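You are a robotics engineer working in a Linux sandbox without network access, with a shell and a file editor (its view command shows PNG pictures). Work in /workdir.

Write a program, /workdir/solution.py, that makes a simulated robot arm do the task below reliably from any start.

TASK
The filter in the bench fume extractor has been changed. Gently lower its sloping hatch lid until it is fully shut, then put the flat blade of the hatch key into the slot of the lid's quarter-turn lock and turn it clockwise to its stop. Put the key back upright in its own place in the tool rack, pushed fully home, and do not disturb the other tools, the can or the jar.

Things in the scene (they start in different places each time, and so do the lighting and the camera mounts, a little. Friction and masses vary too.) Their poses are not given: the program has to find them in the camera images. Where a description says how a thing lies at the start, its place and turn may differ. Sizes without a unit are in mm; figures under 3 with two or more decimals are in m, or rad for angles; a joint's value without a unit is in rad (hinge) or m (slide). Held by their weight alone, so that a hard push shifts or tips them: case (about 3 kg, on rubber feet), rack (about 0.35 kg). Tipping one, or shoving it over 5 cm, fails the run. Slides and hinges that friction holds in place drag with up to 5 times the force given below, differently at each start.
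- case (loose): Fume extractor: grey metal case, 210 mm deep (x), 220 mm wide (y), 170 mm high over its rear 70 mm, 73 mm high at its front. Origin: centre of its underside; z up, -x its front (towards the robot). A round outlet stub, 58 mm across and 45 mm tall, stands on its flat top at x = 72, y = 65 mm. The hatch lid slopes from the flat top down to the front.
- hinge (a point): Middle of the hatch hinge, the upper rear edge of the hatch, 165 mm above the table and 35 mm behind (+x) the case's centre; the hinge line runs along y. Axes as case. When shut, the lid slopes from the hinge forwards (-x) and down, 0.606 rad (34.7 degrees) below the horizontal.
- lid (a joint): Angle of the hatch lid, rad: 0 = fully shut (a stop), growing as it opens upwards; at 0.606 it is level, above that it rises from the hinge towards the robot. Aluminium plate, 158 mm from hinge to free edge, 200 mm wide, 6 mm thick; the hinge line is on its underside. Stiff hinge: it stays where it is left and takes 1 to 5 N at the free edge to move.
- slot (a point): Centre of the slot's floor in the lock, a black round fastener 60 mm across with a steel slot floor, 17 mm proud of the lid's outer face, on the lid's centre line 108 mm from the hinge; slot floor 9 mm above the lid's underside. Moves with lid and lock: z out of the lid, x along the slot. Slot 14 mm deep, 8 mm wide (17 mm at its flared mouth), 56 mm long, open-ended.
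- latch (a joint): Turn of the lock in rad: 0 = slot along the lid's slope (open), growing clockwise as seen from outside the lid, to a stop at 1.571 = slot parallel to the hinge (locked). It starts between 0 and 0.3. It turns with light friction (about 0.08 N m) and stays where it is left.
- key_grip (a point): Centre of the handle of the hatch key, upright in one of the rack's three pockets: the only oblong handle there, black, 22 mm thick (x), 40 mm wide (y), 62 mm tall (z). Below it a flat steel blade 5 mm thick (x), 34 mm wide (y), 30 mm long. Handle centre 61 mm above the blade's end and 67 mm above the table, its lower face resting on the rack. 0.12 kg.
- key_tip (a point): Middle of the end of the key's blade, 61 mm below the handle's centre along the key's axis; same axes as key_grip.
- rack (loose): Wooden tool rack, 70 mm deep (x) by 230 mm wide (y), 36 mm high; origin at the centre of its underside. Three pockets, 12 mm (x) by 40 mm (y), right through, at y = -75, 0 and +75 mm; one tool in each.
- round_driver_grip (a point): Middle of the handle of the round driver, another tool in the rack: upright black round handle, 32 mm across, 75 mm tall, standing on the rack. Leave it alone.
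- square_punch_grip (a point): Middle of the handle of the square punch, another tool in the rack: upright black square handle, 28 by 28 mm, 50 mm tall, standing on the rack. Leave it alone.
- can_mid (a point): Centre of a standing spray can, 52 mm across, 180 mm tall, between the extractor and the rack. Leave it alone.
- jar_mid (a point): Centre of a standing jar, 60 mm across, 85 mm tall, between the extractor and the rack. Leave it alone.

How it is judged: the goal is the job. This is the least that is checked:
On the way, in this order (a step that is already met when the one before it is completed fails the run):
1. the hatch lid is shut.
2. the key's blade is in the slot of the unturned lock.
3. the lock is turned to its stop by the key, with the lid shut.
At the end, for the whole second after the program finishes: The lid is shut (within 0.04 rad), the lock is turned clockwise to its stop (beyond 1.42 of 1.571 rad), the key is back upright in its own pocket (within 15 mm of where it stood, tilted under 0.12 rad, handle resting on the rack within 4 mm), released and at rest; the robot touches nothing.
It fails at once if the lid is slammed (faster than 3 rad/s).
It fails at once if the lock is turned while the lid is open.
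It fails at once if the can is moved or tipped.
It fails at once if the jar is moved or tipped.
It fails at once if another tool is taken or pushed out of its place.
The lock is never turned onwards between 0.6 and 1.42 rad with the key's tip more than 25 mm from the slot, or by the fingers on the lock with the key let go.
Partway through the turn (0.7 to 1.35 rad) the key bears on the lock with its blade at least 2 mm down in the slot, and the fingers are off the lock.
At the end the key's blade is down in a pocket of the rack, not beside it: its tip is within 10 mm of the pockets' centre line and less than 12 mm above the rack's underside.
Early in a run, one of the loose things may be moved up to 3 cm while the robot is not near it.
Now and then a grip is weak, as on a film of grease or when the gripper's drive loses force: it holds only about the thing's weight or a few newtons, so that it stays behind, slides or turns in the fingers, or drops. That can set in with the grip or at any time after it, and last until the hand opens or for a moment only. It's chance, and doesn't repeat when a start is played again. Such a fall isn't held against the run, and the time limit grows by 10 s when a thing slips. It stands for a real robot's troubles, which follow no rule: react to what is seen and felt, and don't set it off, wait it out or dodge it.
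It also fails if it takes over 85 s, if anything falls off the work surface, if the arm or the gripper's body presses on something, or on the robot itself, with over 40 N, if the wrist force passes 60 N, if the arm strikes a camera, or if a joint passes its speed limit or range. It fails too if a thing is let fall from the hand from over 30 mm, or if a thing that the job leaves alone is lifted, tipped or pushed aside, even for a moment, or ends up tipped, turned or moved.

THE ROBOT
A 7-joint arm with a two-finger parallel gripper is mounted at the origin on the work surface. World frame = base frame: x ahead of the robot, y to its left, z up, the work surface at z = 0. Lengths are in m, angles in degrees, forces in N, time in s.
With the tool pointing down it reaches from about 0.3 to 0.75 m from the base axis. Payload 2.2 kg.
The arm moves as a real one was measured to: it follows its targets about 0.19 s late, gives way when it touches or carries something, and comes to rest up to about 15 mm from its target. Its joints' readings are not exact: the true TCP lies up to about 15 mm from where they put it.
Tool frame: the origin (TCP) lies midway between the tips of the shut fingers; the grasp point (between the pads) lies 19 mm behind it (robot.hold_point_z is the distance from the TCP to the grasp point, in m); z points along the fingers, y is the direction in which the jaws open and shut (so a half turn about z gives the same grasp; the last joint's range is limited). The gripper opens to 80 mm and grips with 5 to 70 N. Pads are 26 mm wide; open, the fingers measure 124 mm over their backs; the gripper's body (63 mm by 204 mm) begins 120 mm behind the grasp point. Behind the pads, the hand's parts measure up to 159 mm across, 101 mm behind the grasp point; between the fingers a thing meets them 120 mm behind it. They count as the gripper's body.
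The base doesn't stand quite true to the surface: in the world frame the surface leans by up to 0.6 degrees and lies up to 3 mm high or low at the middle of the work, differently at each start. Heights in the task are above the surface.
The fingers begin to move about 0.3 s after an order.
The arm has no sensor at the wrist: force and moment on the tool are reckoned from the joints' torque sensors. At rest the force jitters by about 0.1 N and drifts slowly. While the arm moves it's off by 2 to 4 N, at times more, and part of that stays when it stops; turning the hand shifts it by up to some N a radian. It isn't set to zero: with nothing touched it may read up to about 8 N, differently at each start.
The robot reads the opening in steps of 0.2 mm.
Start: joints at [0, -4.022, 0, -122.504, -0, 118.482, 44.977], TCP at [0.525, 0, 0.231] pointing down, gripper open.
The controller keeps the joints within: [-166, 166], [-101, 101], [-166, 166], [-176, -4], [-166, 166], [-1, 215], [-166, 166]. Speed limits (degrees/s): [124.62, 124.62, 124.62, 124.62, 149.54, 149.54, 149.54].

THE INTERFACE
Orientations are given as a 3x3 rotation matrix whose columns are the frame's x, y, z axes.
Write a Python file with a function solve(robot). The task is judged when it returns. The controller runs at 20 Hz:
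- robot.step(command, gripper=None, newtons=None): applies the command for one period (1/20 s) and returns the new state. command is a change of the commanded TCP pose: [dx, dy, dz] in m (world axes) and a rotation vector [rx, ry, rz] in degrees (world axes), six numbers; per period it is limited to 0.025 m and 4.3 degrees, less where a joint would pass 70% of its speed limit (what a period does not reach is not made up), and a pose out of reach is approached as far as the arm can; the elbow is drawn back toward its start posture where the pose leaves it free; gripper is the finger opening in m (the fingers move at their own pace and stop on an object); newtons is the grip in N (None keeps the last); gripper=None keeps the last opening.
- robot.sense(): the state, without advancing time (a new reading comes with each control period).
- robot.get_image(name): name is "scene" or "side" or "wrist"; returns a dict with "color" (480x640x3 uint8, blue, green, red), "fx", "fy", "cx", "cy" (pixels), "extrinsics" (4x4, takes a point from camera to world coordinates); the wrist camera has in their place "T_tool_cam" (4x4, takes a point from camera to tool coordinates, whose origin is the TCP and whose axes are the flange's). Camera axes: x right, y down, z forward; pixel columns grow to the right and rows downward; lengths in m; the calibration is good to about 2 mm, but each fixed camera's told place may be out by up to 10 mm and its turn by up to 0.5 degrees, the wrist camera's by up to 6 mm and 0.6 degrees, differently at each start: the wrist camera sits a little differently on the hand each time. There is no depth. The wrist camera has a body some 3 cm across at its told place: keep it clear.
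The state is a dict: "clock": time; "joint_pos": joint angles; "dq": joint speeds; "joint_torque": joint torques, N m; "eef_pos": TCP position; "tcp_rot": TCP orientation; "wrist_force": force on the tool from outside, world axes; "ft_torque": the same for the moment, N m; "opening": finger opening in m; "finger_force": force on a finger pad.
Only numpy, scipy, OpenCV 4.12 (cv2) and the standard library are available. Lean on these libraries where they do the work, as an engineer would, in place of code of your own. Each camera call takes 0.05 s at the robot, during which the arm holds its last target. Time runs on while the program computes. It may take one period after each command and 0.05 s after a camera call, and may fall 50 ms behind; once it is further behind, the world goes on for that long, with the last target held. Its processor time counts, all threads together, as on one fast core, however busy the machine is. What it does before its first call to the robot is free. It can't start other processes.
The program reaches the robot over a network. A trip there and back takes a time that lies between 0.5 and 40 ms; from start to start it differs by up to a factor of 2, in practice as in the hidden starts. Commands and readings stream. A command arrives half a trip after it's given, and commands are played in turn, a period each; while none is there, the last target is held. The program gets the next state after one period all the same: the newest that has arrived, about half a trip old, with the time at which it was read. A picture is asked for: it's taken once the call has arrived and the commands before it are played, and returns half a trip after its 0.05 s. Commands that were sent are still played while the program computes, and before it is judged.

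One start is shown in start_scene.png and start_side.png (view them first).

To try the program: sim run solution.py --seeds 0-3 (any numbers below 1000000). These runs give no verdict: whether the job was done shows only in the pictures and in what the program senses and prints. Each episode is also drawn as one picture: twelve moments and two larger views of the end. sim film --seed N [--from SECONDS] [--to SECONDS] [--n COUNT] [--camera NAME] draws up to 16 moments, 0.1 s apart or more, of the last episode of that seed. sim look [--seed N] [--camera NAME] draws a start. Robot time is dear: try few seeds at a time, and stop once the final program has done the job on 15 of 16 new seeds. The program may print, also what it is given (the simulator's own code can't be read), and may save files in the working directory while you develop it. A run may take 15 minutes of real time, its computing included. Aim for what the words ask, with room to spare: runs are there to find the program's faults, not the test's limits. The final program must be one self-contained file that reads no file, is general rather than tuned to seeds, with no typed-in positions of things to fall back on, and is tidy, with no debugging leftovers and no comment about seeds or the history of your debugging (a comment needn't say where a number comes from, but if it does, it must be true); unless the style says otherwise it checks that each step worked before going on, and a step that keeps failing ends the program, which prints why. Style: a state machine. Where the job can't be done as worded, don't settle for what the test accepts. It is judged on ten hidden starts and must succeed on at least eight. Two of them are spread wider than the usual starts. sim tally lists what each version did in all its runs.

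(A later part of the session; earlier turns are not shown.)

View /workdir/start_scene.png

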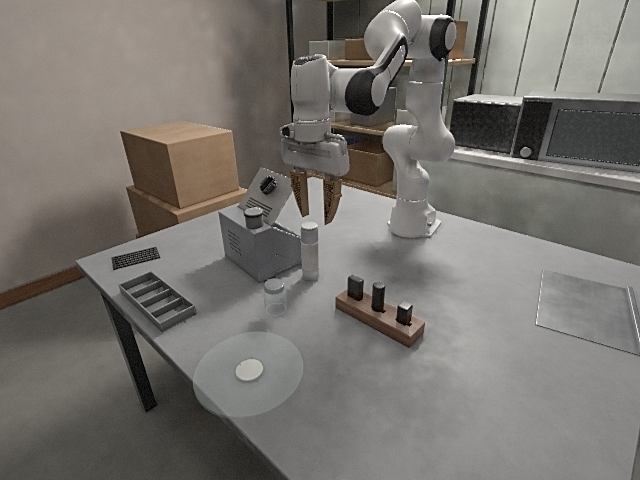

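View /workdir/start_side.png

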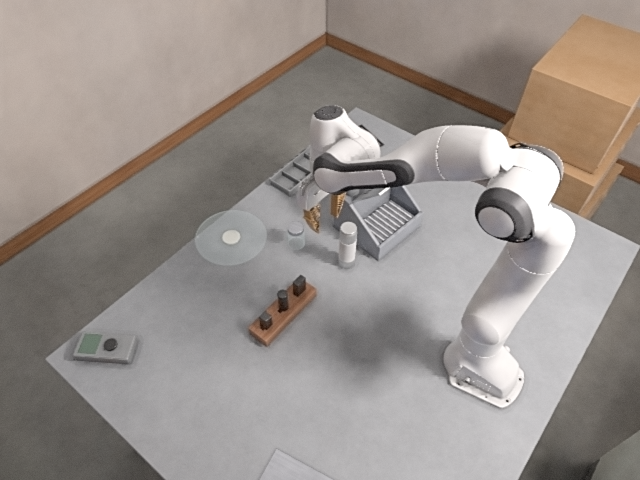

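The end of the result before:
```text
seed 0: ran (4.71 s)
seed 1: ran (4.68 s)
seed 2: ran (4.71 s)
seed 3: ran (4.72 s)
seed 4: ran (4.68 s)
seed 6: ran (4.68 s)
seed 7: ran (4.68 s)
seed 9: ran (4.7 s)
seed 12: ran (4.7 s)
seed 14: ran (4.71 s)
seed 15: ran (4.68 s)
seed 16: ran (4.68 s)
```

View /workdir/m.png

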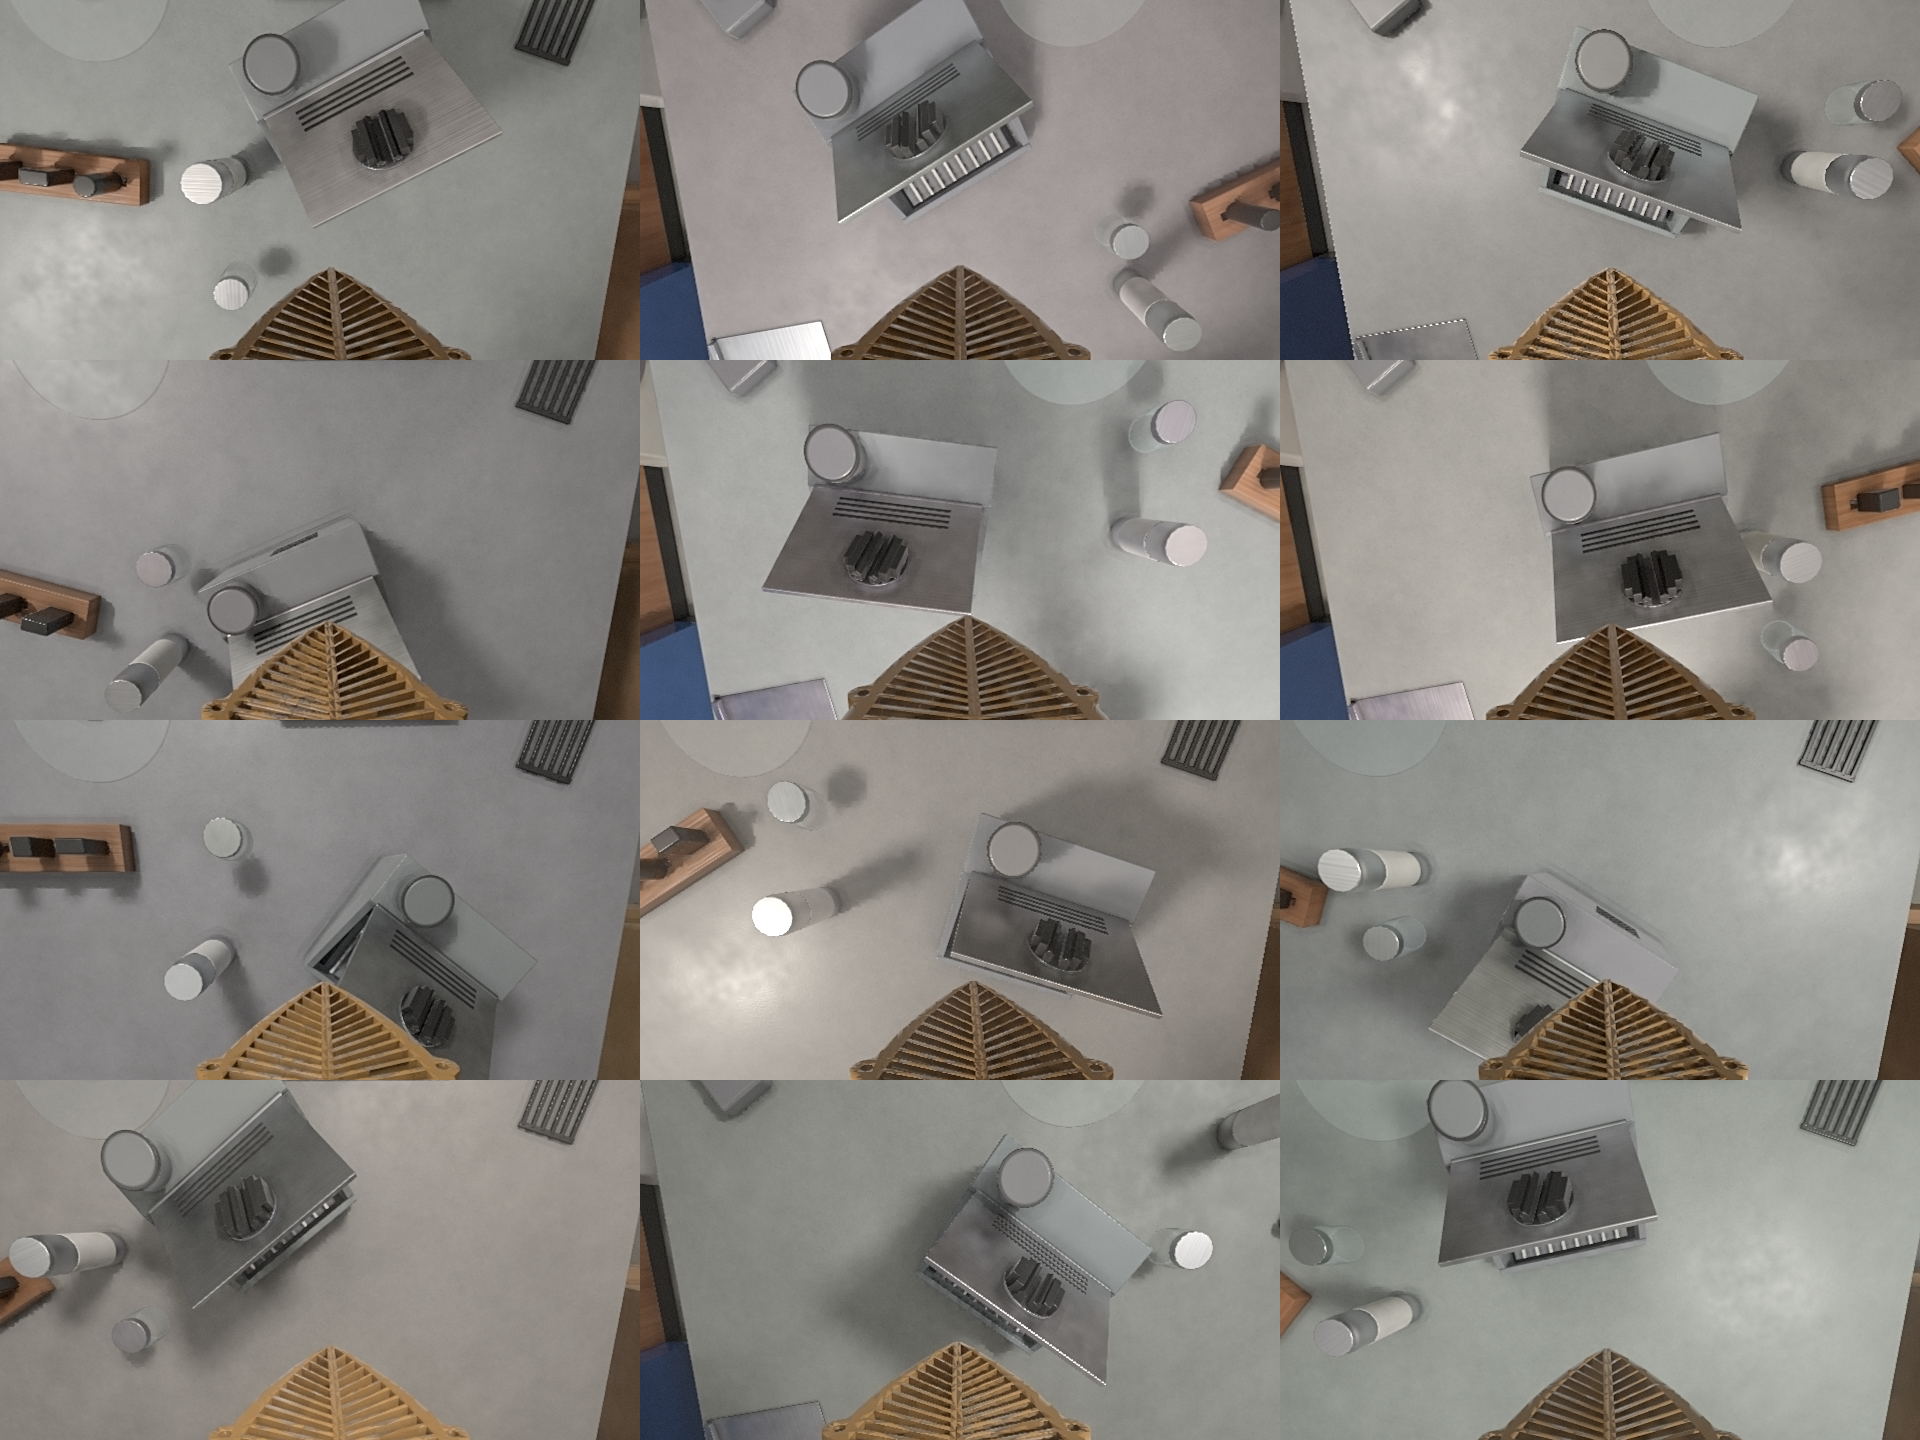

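```bash
cd /workdir; python3 - <<'E'
import pickle,glob,numpy as np,cv2
def g(s,i): return pickle.load(open(f'/workdir/dev/data/s_{s}.pkl','rb'))[1][i][1]['color']
a=cv2.resize(g(0,6)[0:240,220:520],None,fx=3.2,fy=3.2,interpolation=cv2.INTER_CUBIC)
b=cv2.resize(g(1,6)[0:240,130:430],None,fx=3.2,fy=3.2,interpolation=cv2.INTER_CUBIC)
c=cv2.resize(g(1,3)[0:240,0:300],None,fx=3.2,fy=3.2,interpolation=cv2.INTER_CUBIC)
d=cv2.resize(g(4,4)[180:420,270:570],None,fx=3.2,fy=3.2,interpolation=cv2.INTER_CUBIC)
cv2.imwrite('m.png',np.vstack([np.hstack([a,b]),np.hstack([c,d])]))
E
```

View /workdir/m.png

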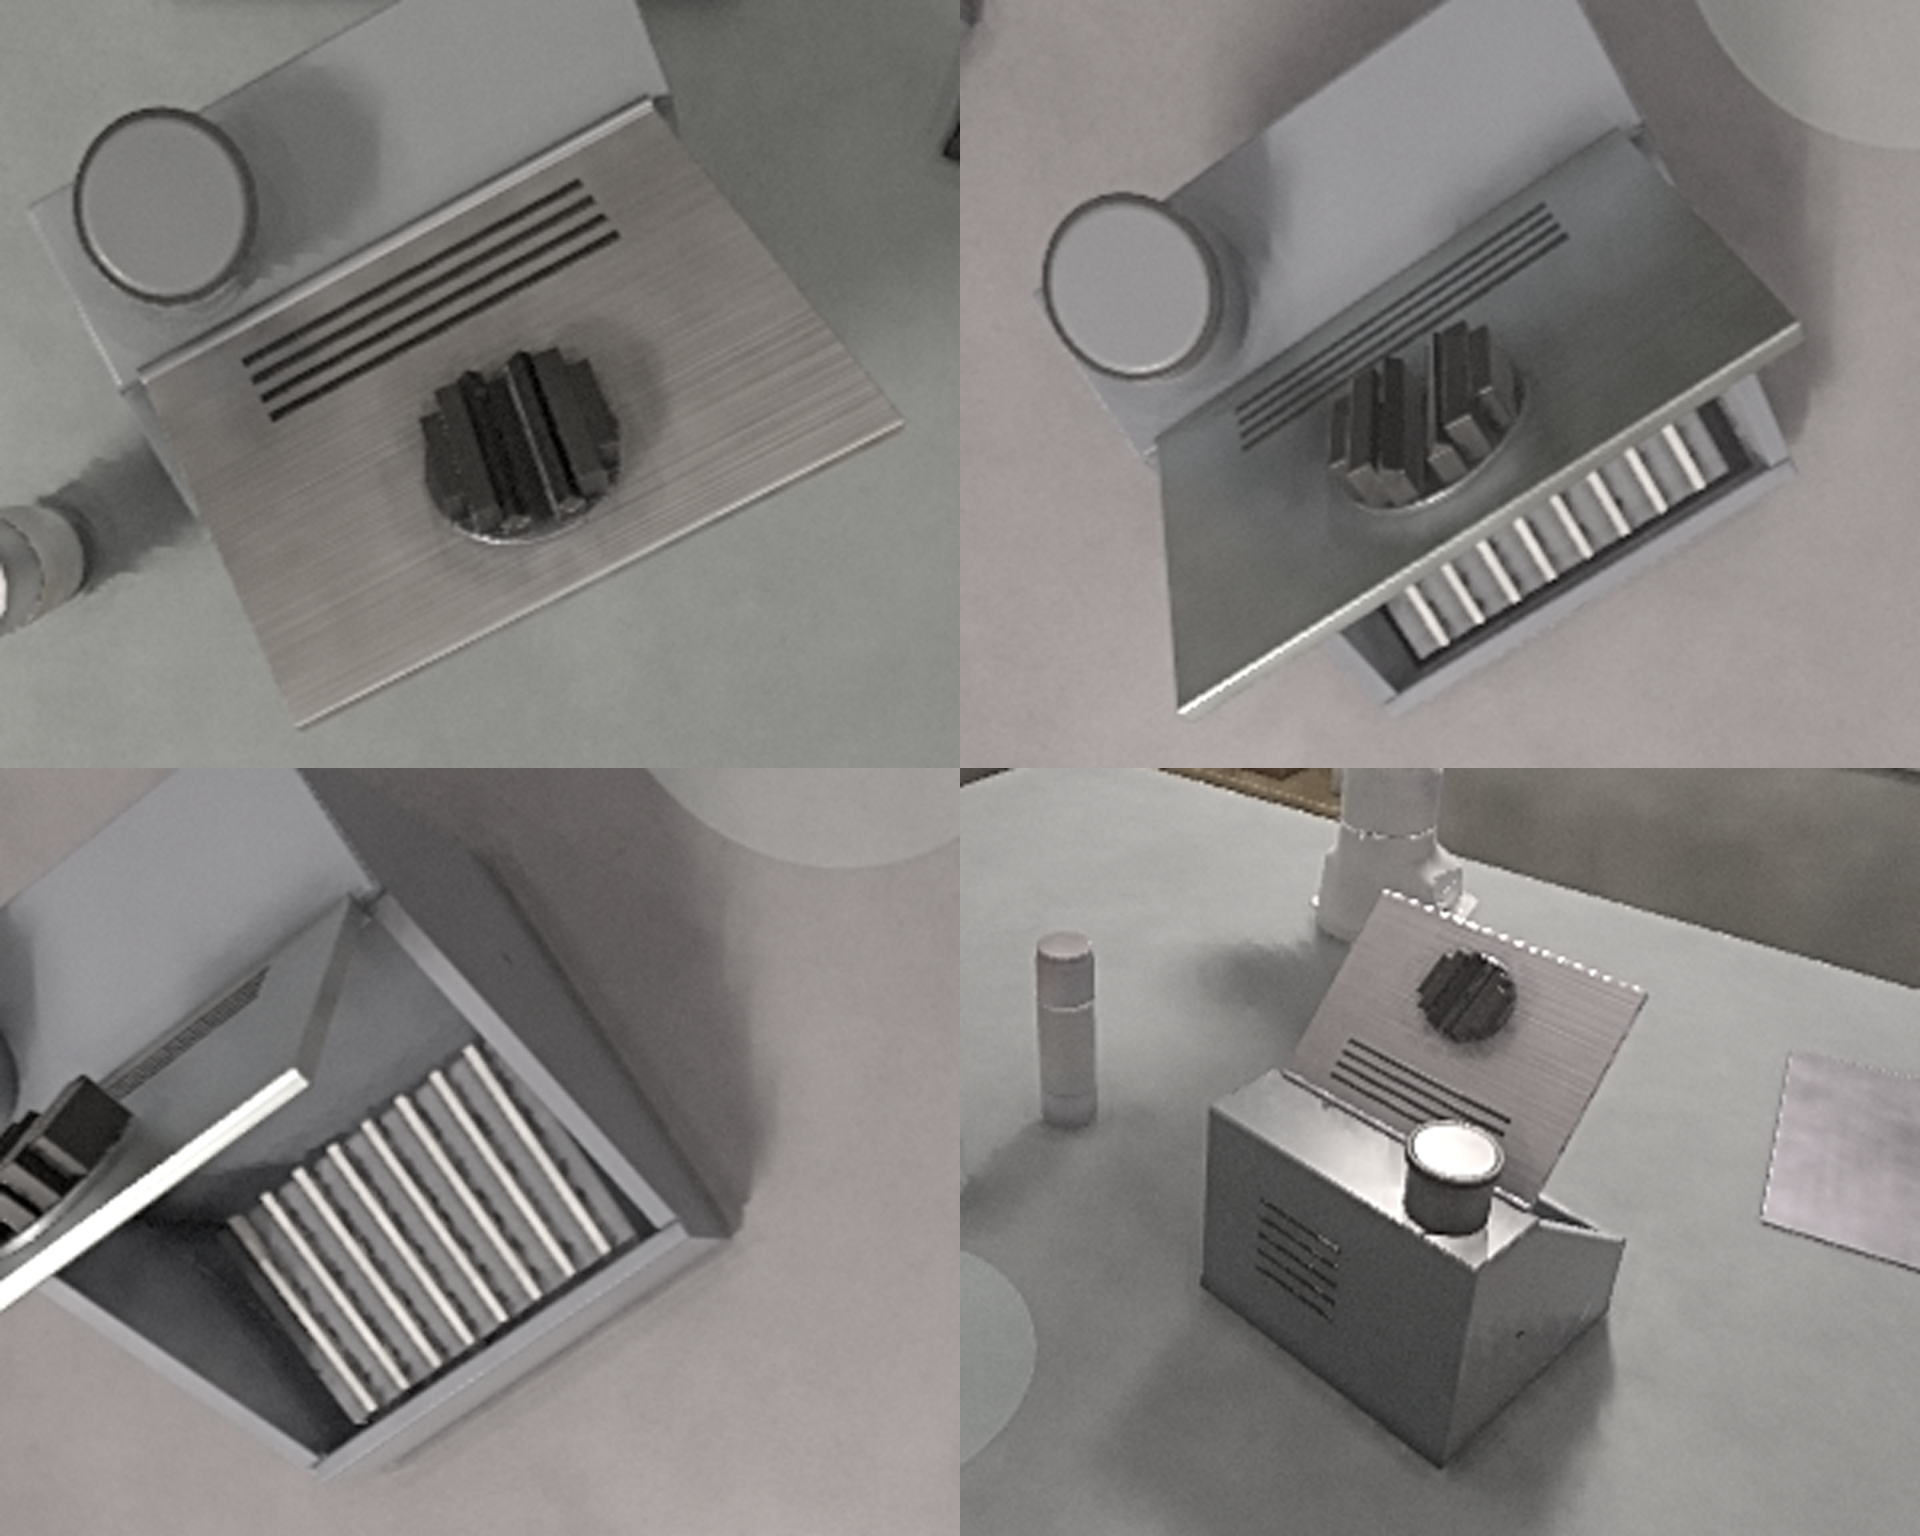

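```bash
cd /workdir; python3 - <<'E'
import pickle,glob,numpy as np,cv2
def g(s,i): return pickle.load(open(f'/workdir/dev/data/s_{s}.pkl','rb'))[1][i][1]['color']
r=[]
for s in (0,6,14):
    a=g(s,3)[240:480,100:560]; f=cv2.GaussianBlur(a.astype(np.float32),(0,0),.7)
    sat=(f[...,2]-f[...,0])/(f[...,2]+f[...,0]+10)
    b=cv2.cvtColor(np.clip(sat*500+30,0,255).astype(np.uint8),cv2.COLOR_GRAY2BGR)
    r.append(cv2.resize(np.hstack([a,b]),None,fx=2,fy=2,interpolation=cv2.INTER_CUBIC))
cv2.imwrite('m.png',np.vstack(r))
r=[]
for s in [0,1,2,3,4,6,7,9,12,14,15,16]: r.append(g(s,3)[:360])
cv2.imwrite('/workdir/m2.png',np.vstack([np.hstack(r[i:i+3]) for i in (0,3,6,9)]))
E
```

View /workdir/m.png

View /workdir/m2.png

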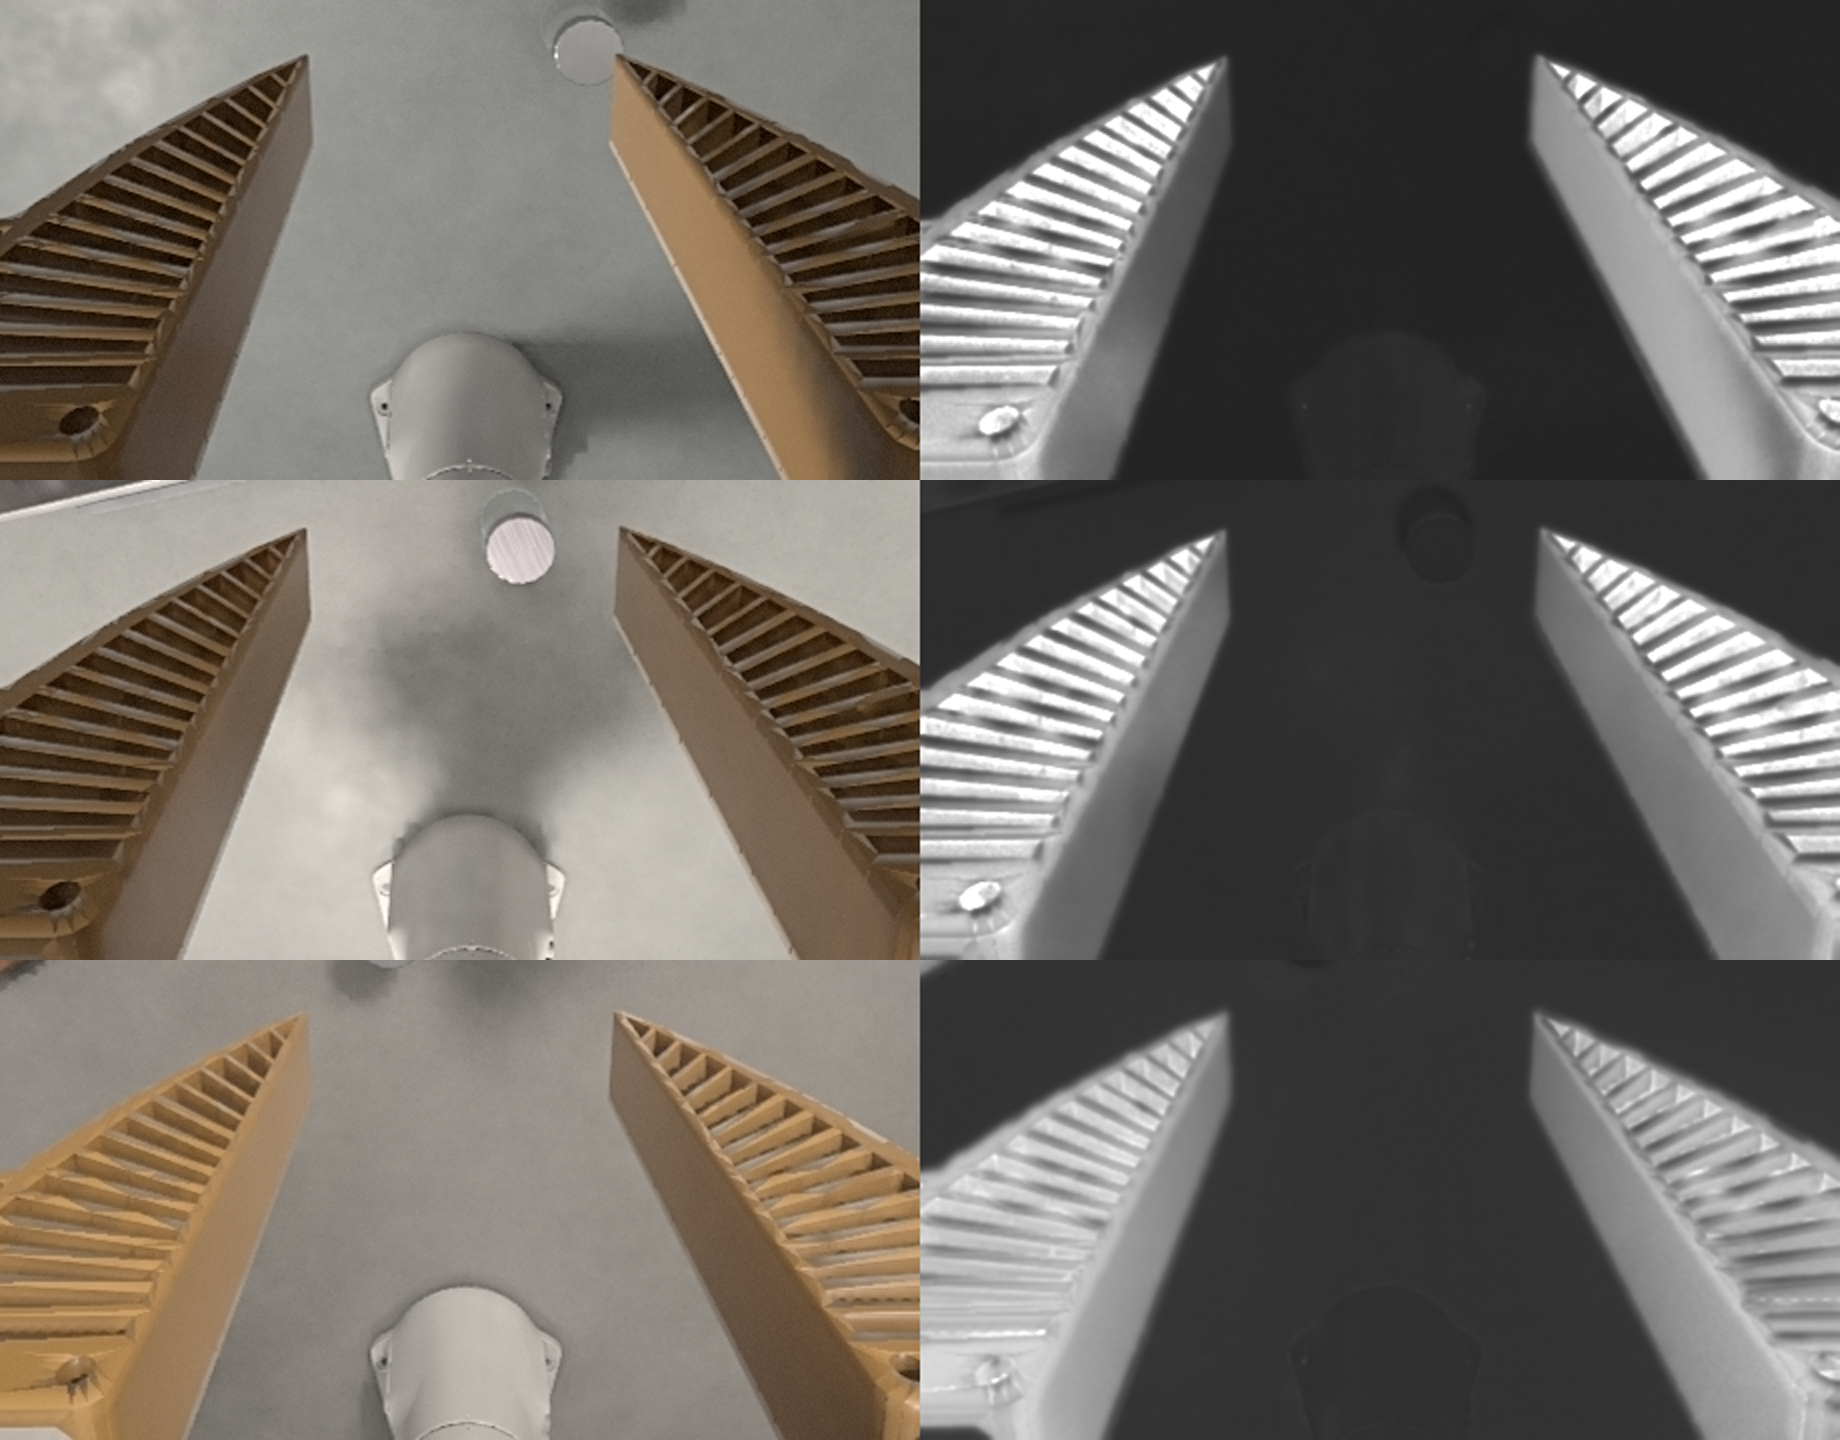

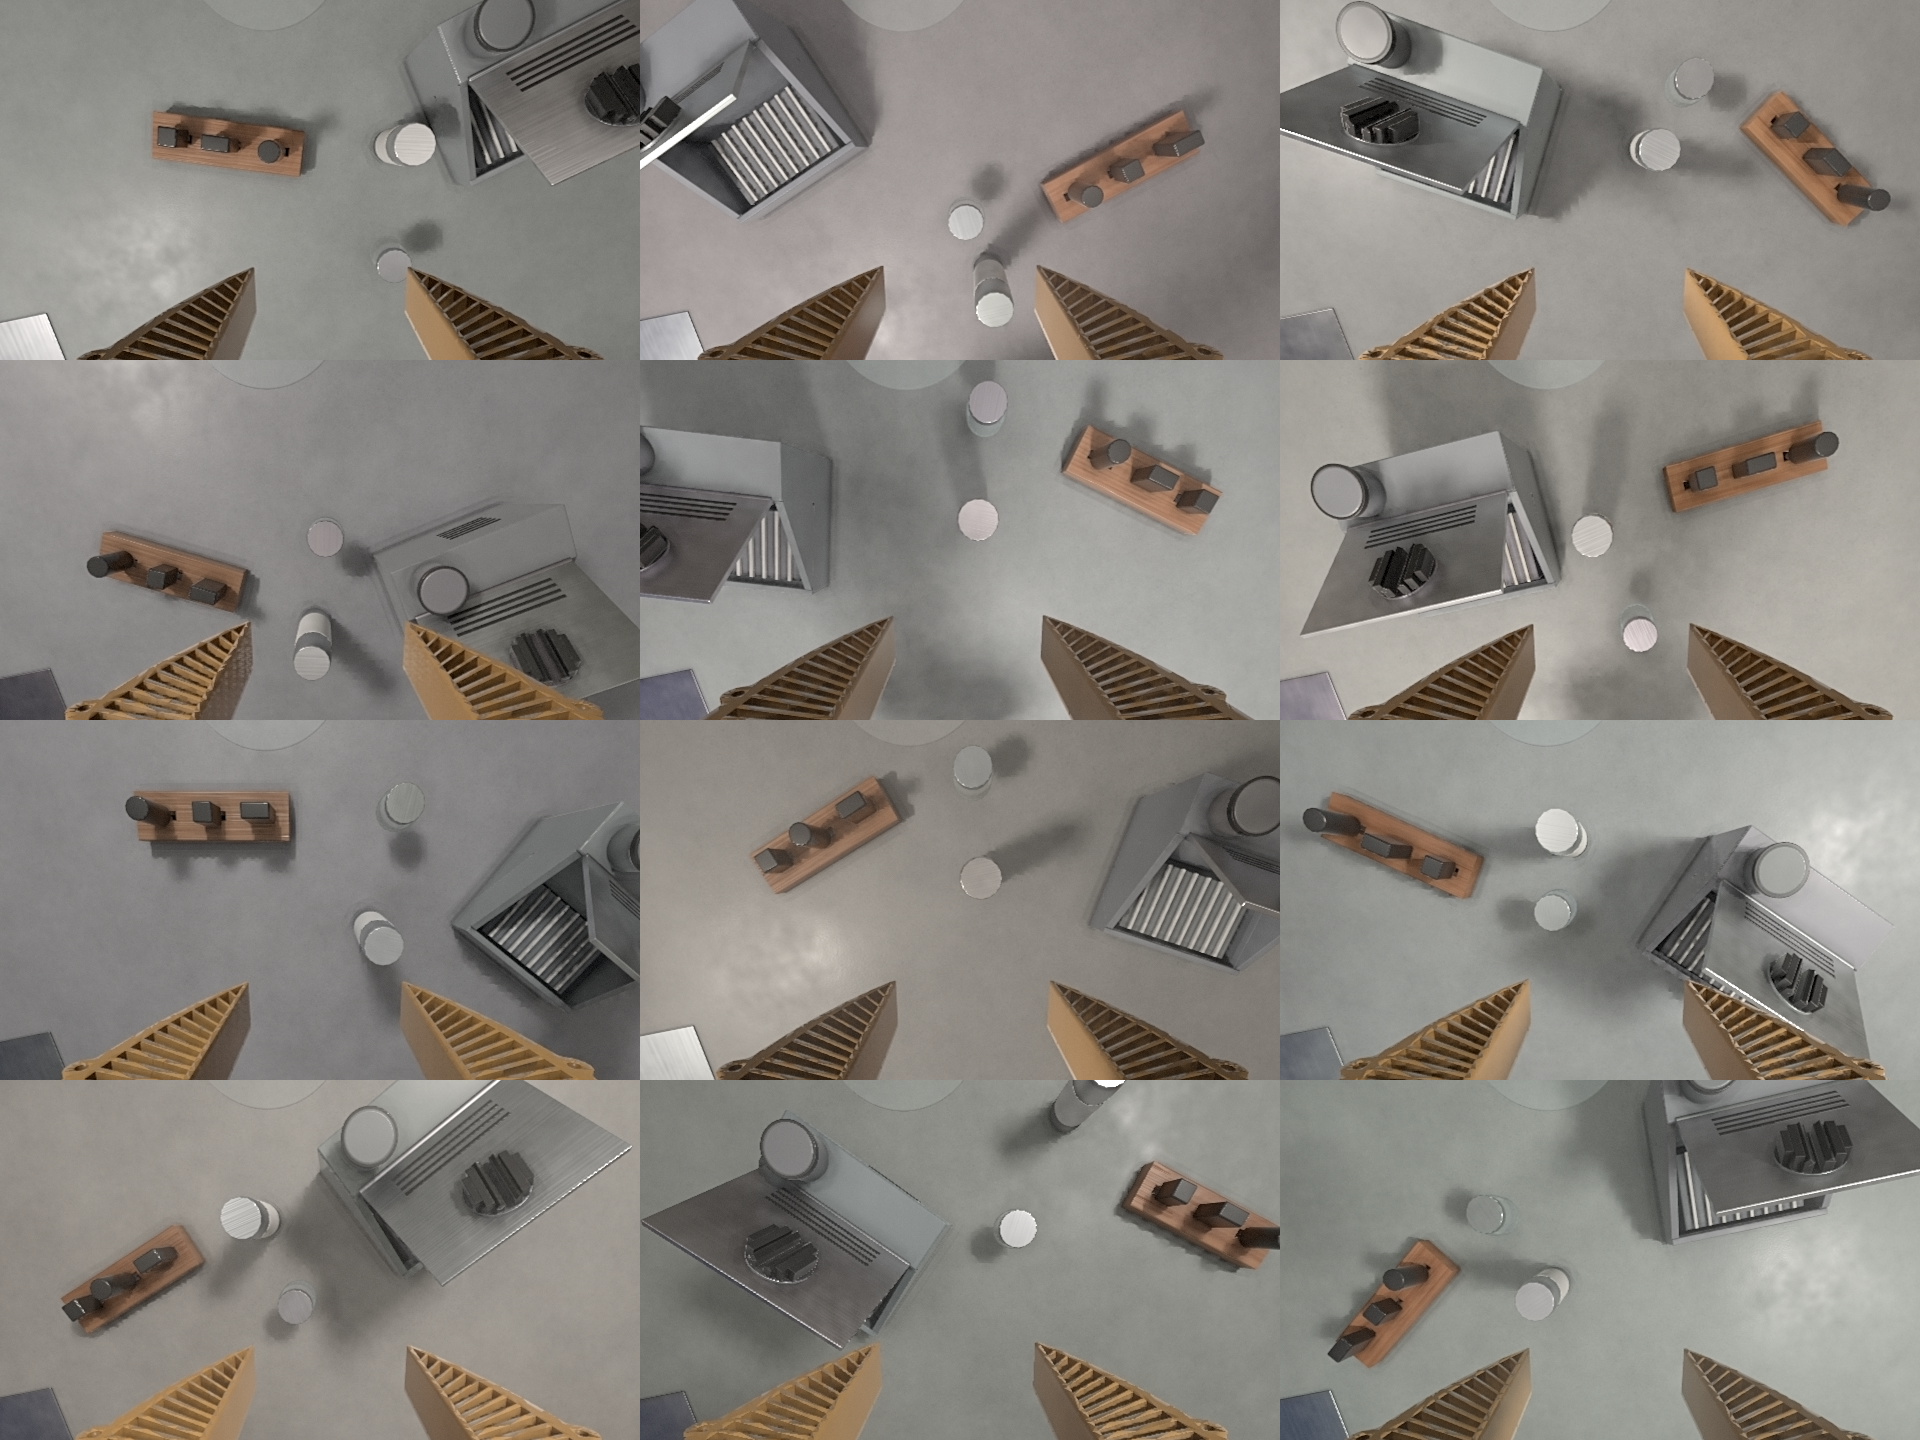

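```bash
cd /workdir; cat > dev/a_core.py <<'E'
import itertools

import cv2
import numpy as np
from scipy import ndimage
from scipy.optimize import least_squares
from scipy.spatial import ConvexHull
from scipy.spatial.transform import Rotation

cv2.setNumThreads(1)

MM = 1e-3
DEG = np.pi / 180


class StepFailed(Exception):
    """A step did not have the effect it should have had."""


# ---------------------------------------------------------------- poses

def pose(xyz=(0, 0, 0), rotvec=(0, 0, 0)):
    """4x4 pose from a position and a rotation vector."""
    T = np.eye(4)
    T[:3, :3] = cv2.Rodrigues(np.array(rotvec, float))[0]
    T[:3, 3] = xyz
    return T


def shift(x=0.0, y=0.0, z=0.0):
    return pose((x, y, z))


def turn(x=0.0, y=0.0, z=0.0):
    return pose(rotvec=(x, y, z))


def moved(T, by):
    """T displaced along the world axes."""
    return pose(by) @ T


def apply(T, points):
    return np.asarray(points) @ T[:3, :3].T + T[:3, 3]


def difference(A, B):
    """Translation and rotation vector, in world axes, that take B to A."""
    return np.r_[A[:3, 3] - B[:3, 3], Rotation.from_matrix(A[:3, :3] @ B[:3, :3].T).as_rotvec()]


def displaced(T, delta):
    """The inverse of difference()."""
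    out = turn(*delta[3:]) @ T
    out[:3, 3] = T[:3, 3] + delta[:3]
    return out


def heading(T):
    return np.arctan2(T[1, 0], T[0, 0])


def wrapped(angle):
    return (angle + np.pi) % (2 * np.pi) - np.pi


inv = np.linalg.inv
norm = np.linalg.norm
FLIP = turn(x=np.pi)
HALF_TURN = turn(z=np.pi)


# ---------------------------------------------------------------- wire models

STEP, DARK_LINE, COLOUR = range(3)


class Part:
    """A rigid wire model: points along its edges, and the convex solids that hide them."""

    def __init__(self, spacing):
        self.spacing = spacing
        self.points = np.zeros((0, 3))
        self.tangents = np.zeros((0, 3))
        self.kinds = np.zeros(0, int)
        self.solids = []

    def line(self, corners, kind=STEP, closed=False):
        """Add a polyline given in mm."""
        corners = np.array(corners, float)
        if closed:
            corners = np.vstack([corners, corners[:1]])
        for a, b in zip(corners[:-1], corners[1:]):
            n = max(1, round(norm(b - a) / self.spacing))
            along = (np.arange(n)[:, None] + 0.5) / n
            self.points = np.vstack([self.points, (a + along * (b - a)) * MM])
            self.tangents = np.vstack([self.tangents, np.tile((b - a) / norm(b - a), (n, 1))])
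            self.kinds = np.r_[self.kinds, [kind] * n]
        return self

    def solid(self, corners):
        self.solids.append(ConvexHull(np.array(corners, float) * MM).equations)
        return self

    def prism(self, first, second, kind=STEP):
        """Add a convex solid between two polygons, with all its edges."""
        self.line(first, kind, closed=True).line(second, kind, closed=True)
        for pair in zip(first, second):
            self.line(pair, kind)
        return self.solid(np.vstack([first, second]))


def rectangle(x0, x1, y0, y1, z):
    return np.array([(x0, y0, z), (x1, y0, z), (x1, y1, z), (x0, y1, z)], float)


def centred(dx, dy, z):
    return rectangle(-dx / 2, dx / 2, -dy / 2, dy / 2, z)


def circle(radius, z, x=0.0, y=0.0, n=32):
    a = np.arange(n) * 2 * np.pi / n
    return np.c_[x + radius * np.cos(a), y + radius * np.sin(a), np.full(n, z)]


def unhidden(points, eye, placed):
    """Which points are seen from the eye past the solids of the placed parts."""
    seen = np.ones(len(points), bool)
    for part, T in placed:
        start, end = apply(inv(T), points), apply(inv(T), eye)
        for planes in part.solids:
            a = start @ planes[:, :3].T + planes[:, 3] + 0.3 * MM
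            b = planes[:, :3] @ end + planes[:, 3] + 0.3 * MM
            crossing = a / (a - b + 1e-12)
            enter = np.where(a > 0, np.where(b > 0, 2, crossing), 0).max(1)
            leave = np.where((a <= 0) & (b > 0), crossing, 1).min(1)
            seen &= enter >= leave
    return seen


# ---------------------------------------------------------------- pictures

class View:
    """A picture with the pose of its camera."""

    def __init__(self, image, T, tool=None):
        self.K = np.array([[image["fx"], 0, image["cx"]], [0, image["fy"], image["cy"]], [0, 0, 1]])
        self.T, self.tool = T, tool
        self.bgr = cv2.GaussianBlur(image["color"].astype(np.float32), (0, 0), 0.8)
        self.grey = cv2.cvtColor(self.bgr, cv2.COLOR_BGR2GRAY)
        self.log = np.log(self.grey + 20)
        self.warmth = (self.bgr[..., 2] - self.bgr[..., 0]) / 100
        self.free = np.zeros(self.grey.shape, np.uint8)
        self.free[4:-4, 4:-4] = 1

    @property
    def eye(self):
        return self.T[:3, 3]

    def project(self, points):
        q = (points - self.eye) @ self.T[:3, :3] @ self.K.T
        return q[..., :2] / np.maximum(q[..., 2:], 1e-3)

    def on_plane(self, pixels, z):
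        """Where the pixels' rays meet the level plane at height z."""
        rays = np.c_[pixels, np.ones(len(pixels))] @ inv(self.K).T @ self.T[:3, :3].T
        return self.eye + rays * ((z - self.eye[2]) / rays[:, 2:])

    def cells(self, pixels):
        """Row and column indices, clipped to the picture."""
        h, w = self.grey.shape
        ij = np.rint(pixels).astype(int)
        return ij[..., 1].clip(0, h - 1), ij[..., 0].clip(0, w - 1)

    def normals(self, points, tangents):
        """Pixels of edge points, and the edges' unit normals in the picture."""
        pixels = self.project(points)
        t = self.project(points + MM * tangents) - pixels
        t /= norm(t, axis=-1, keepdims=True) + 1e-9
        return pixels, np.stack([-t[..., 1], t[..., 0]], -1)

    def find_edges(self, pixels, normals, kinds, reach):
        """Offset along each normal to the best nearby edge, and its strength from 0 to 1."""
        steps = np.arange(-reach - 2.5, reach + 2.6, 0.5)
        grid = (pixels[:, None] + steps[:, None] * normals[:, None]).astype(np.float32)
        along = np.c_[normals[:, 1], -normals[:, 0]][:, None].astype(np.float32)

        def profile(image):
            return sum(cv2.remap(image, grid + k * along, None, cv2.INTER_LINEAR,
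                                 borderMode=cv2.BORDER_REPLICATE) for k in (-1.5, 0, 1.5)) / 3

        p = profile(self.log)
        response = np.abs(p[:, 6:-2] - p[:, 2:-6])
        valley = np.minimum(p[:, :-8], p[:, 8:]) / 2 + (p[:, :-8] + p[:, 8:]) / 4 - p[:, 4:-4]
        response[kinds == DARK_LINE] = valley.clip(0)[kinds == DARK_LINE]
        if (kinds == COLOUR).any():
            p = profile(self.warmth)
            response[kinds == COLOUR] = np.abs(p[:, 7:-1] - p[:, 1:-7])[kinds == COLOUR]
        left, mid, right = response[:, :-2], response[:, 1:-1], response[:, 2:]
        steps = steps[5:-5]
        strength = np.where((mid >= left) & (mid > right), mid ** 2 / (mid ** 2 + 0.05 ** 2), 0)
        best = (np.sqrt(mid) * strength * np.exp(-(steps / reach) ** 2)).argmax(1)
        pick = np.arange(len(best)), best
        bend = np.minimum(left[pick] - 2 * mid[pick] + right[pick], -1e-6)
        return steps[best] + (0.25 * (left[pick] - right[pick]) / bend).clip(-0.5, 0.5), strength[pick]

    def edge_maps(self, spread):
        """Edge strength by direction, smeared over `spread` pixels, less its local mean."""
        gx, gy = (cv2.Sobel(self.log, cv2.CV_32F, *d, scale=0.25) for d in ((1, 0), (0, 1)))
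        size, angle = cv2.cartToPolar(gx, gy)
        size = size ** 2 / (size ** 2 + 0.06 ** 2) * self.free
        c, s = np.cos(2 * angle), np.sin(2 * angle)
        maps = []
        for a in np.arange(8, dtype=np.float32) * np.float32(np.pi / 4):
            m = size * ((c * np.cos(a) + s * np.sin(a) - 0.6) * 2.5).clip(0)
            m = cv2.blur(cv2.dilate(cv2.blur(m, (3, 3)), np.ones((spread, spread))), (spread, spread))
            maps.append((m - 0.7 * cv2.blur(m, (41, 41))) * self.free)
        return np.array(maps)

    def match(self, maps, points, tangents):
        """Mean support in edge_maps() for each of a batch of wire models."""
        pixels, n = self.normals(points, tangents)
        direction = np.rint(np.arctan2(n[..., 1], n[..., 0]) * 8 / np.pi).astype(int) % 8
        return maps[(direction, *self.cells(pixels))].mean(-1)


def edge_points(placed):
    return np.vstack([apply(T, part.points) for part, T in placed])


def visible_edges(view, placed):
    """Indices, pixels, normals and kinds of the edge points that the view shows."""
    points = edge_points(placed)
    tangents = np.vstack([part.tangents @ T[:3, :3].T for part, T in placed])
    kinds = np.concatenate([part.kinds for part, _ in placed])
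    pixels, normals = view.normals(points, tangents)
    index = np.flatnonzero(unhidden(points, view.eye, placed) & (view.free[view.cells(pixels)] > 0))
    return index, pixels[index], normals[index], kinds[index]


def fit_edges(place, start, sigma, views, reaches=(8, 5, 3, 2)):
    """Fit the parameters of place(params) -> [(part, pose)] to the edges in the views.

    `sigma` says how far each parameter may plausibly lie from `start`. Returns the
    parameters and the share of the visible edges that the pictures confirm.
    """
    start, sigma = np.array(start, float), np.array(sigma, float)
    z, support = np.zeros(len(start)), 0.0
    for reach in reaches:
        placed, found = place(start + z * sigma), []
        for view in views:
            index, pixels, normals, kinds = visible_edges(view, placed)
            if len(index):
                offset, strength = view.find_edges(pixels, normals, kinds, reach)
                found.append((view, index, pixels + offset[:, None] * normals, normals, strength))
        if not found:
            return start, 0.0
        strength = np.concatenate([f[4] for f in found])

        def errors(z):
            points = edge_points(place(start + z * sigma))
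            return np.concatenate([((view.project(points[index]) - target) * normals).sum(1)
                                   for view, index, target, normals, _ in found])

        def residuals(z, scale=0.25 * reach):
            e = errors(z)
            return np.r_[0.5 * strength * scale * np.sign(e) * np.sqrt(np.log1p((e / scale) ** 2)), z]

        z = least_squares(residuals, z, max_nfev=8, ftol=1e-3).x
        support = np.mean((np.abs(errors(z)) < 1.2) & (strength > 0.25))
    return start + z * sigma, support
E
cat > dev/util.py <<'E'
import pickle,glob,numpy as np,cv2,time
np.set_printoptions(precision=4,suppress=True,linewidth=170)
SEEDS=[0,1,2,3,4,6,7,9,12,14,15,16]
def load(s): return pickle.load(open(f'/workdir/dev/data/s_{s}.pkl','rb'))[1]
def tool(s):
    T=np.eye(4);T[:3,:3]=s['tcp_rot'];T[:3,3]=s['eef_pos'];return T
def draw(S,view,placed,z=2,crop=None,img=None):
    im=cv2.resize(view.bgr.astype(np.uint8) if img is None else img,None,fx=z,fy=z,interpolation=cv2.INTER_CUBIC)
    _,px,n,k=S.visible_edges(view,placed)
    for p,kk in zip(px,k): cv2.circle(im,tuple(np.rint(((p+.5)*z-.5)*16).astype(int).tolist()),14,[(0,255,0),(0,0,255),(255,255,0)][kk],-1,cv2.LINE_AA,4)
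    if crop:
        c=(px.min(0)+px.max(0))/2*z if len(px) else np.array([320,240])*z
        im=cv2.getRectSubPix(im,crop,tuple(np.rint(c).tolist()))
    return im
def sheet(r,n,name='/workdir/m.png'):
    r=list(r)
    while len(r)%n: r.append(np.zeros_like(r[0]))
    cv2.imwrite(name,np.vstack([np.hstack(r[i:i+n]) for i in range(0,len(r),n)]))
E
cat > dev/t1.py <<'E'
from util import *
import a_core as S
from a_core import *
# back-project finger outline with the told mount, to learn its shape
out=[]
for s in SEEDS:
    n,im,st=load(s)[3]; v=View(im,im['T_tool_cam'])
    sat=(v.bgr[...,2]-v.bgr[...,0])/(v.bgr[...,2]+v.bgr[...,0]+10)
    m=(sat>0.11).astype(np.uint8)
    k,lab=cv2.connectedComponents(m)
    row=[]
    for sg,seed in ((-1,(440,120)),(1,(440,560))):
        c=max(cv2.findContours((lab==lab[seed]).astype(np.uint8),0,1)[0],key=len)[:,0].astype(float)
        tip=c[c[:,1].argmin()]
        rays=np.c_[c,np.ones(len(c))]@inv(v.K).T@v.T[:3,:3].T
        row+=list(tip)
    print(s,np.array(row),im['T_tool_cam'][:3,3], Rotation.from_matrix(im['T_tool_cam'][:3,:3]).as_euler('xyz',degrees=True), im['fx'],im['cx'],im['cy'])
for p in ([13,40.2,0],[-13,40.2,0],[13,-40.2,0],[-13,40.2,-80],[13,40.2,-80]): print(p,v.project(np.array(p)*MM))
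E
cd dev; python3 t1.py
```

```text
0 [250. 269. 408. 268.] [ 0.072  -0.0049 -0.187 ] [-14.382    0.0509  89.9873] 368.9665378662433 320.1286797029077 235.28836320715095
1 [239. 267. 398. 266.] [ 0.072  -0.0048 -0.187 ] [-14.382    0.0509  89.9873] 368.9665378662433 320.1286797029077 235.28836320715095
2 [250. 269. 406. 268.] [ 0.072  -0.0048 -0.187 ] [-14.382    0.0509  89.9873] 368.9665378662433 320.1286797029077 235.28836320715095
3 [248. 262. 406. 262.] [ 0.072  -0.0048 -0.187 ] [-14.382    0.0509  89.9873] 368.9665378662433 320.1286797029077 235.28836320715095
4 [0. 0. 0. 0.] [ 0.072  -0.0048 -0.187 ] [-14.382    0.0509  89.9873] 368.9665378662433 320.1286797029077 235.28836320715095
6 [250. 265. 410. 264.] [ 0.072  -0.0048 -0.187 ] [-14.382    0.0509  89.9873] 368.9665378662433 320.1286797029077 235.28836320715095
7 [242. 263. 402. 262.] [ 0.072  -0.0048 -0.187 ] [-14.382    0.0509  89.9873] 368.9665378662433 320.1286797029077 235.28836320715095
9 [250. 262. 411. 261.] [ 0.072  -0.0048 -0.187 ] [-14.382    0.0509  89.9873] 368.9665378662433 320.1286797029077 235.28836320715095
12 [245. 260. 405. 261.] [ 0.072  -0.0048 -0.187 ] [-14.382    0.0509  89.9873] 368.9665378662433 320.1286797029077 235.28836320715095
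14 [249. 266. 407. 266.] [ 0.072  -0.0048 -0.187 ] [-14.382    0.0509  89.9873] 368.9665378662433 320.1286797029077 235.28836320715095
15 [236. 262. 396. 263.] [ 0.072  -0.0048 -0.187 ] [-14.382    0.0509  89.9873] 368.9665378662433 320.1286797029077 235.28836320715095
16 [246. 270. 406. 271.] [ 0.072  -0.0048 -0.187 ] [-14.382    0.0509  89.9873] 368.9665378662433 320.1286797029077 235.28836320715095
[13, 40.2, 0] [404.6436 255.5151]
[-13, 40.2, 0] [401.9347 300.8107]
[13, -40.2, 0] [253.1203 255.5235]
[-13, 40.2, -80] [452.9512 400.2627]
[13, 40.2, -80] [460.2189 330.7287]
```

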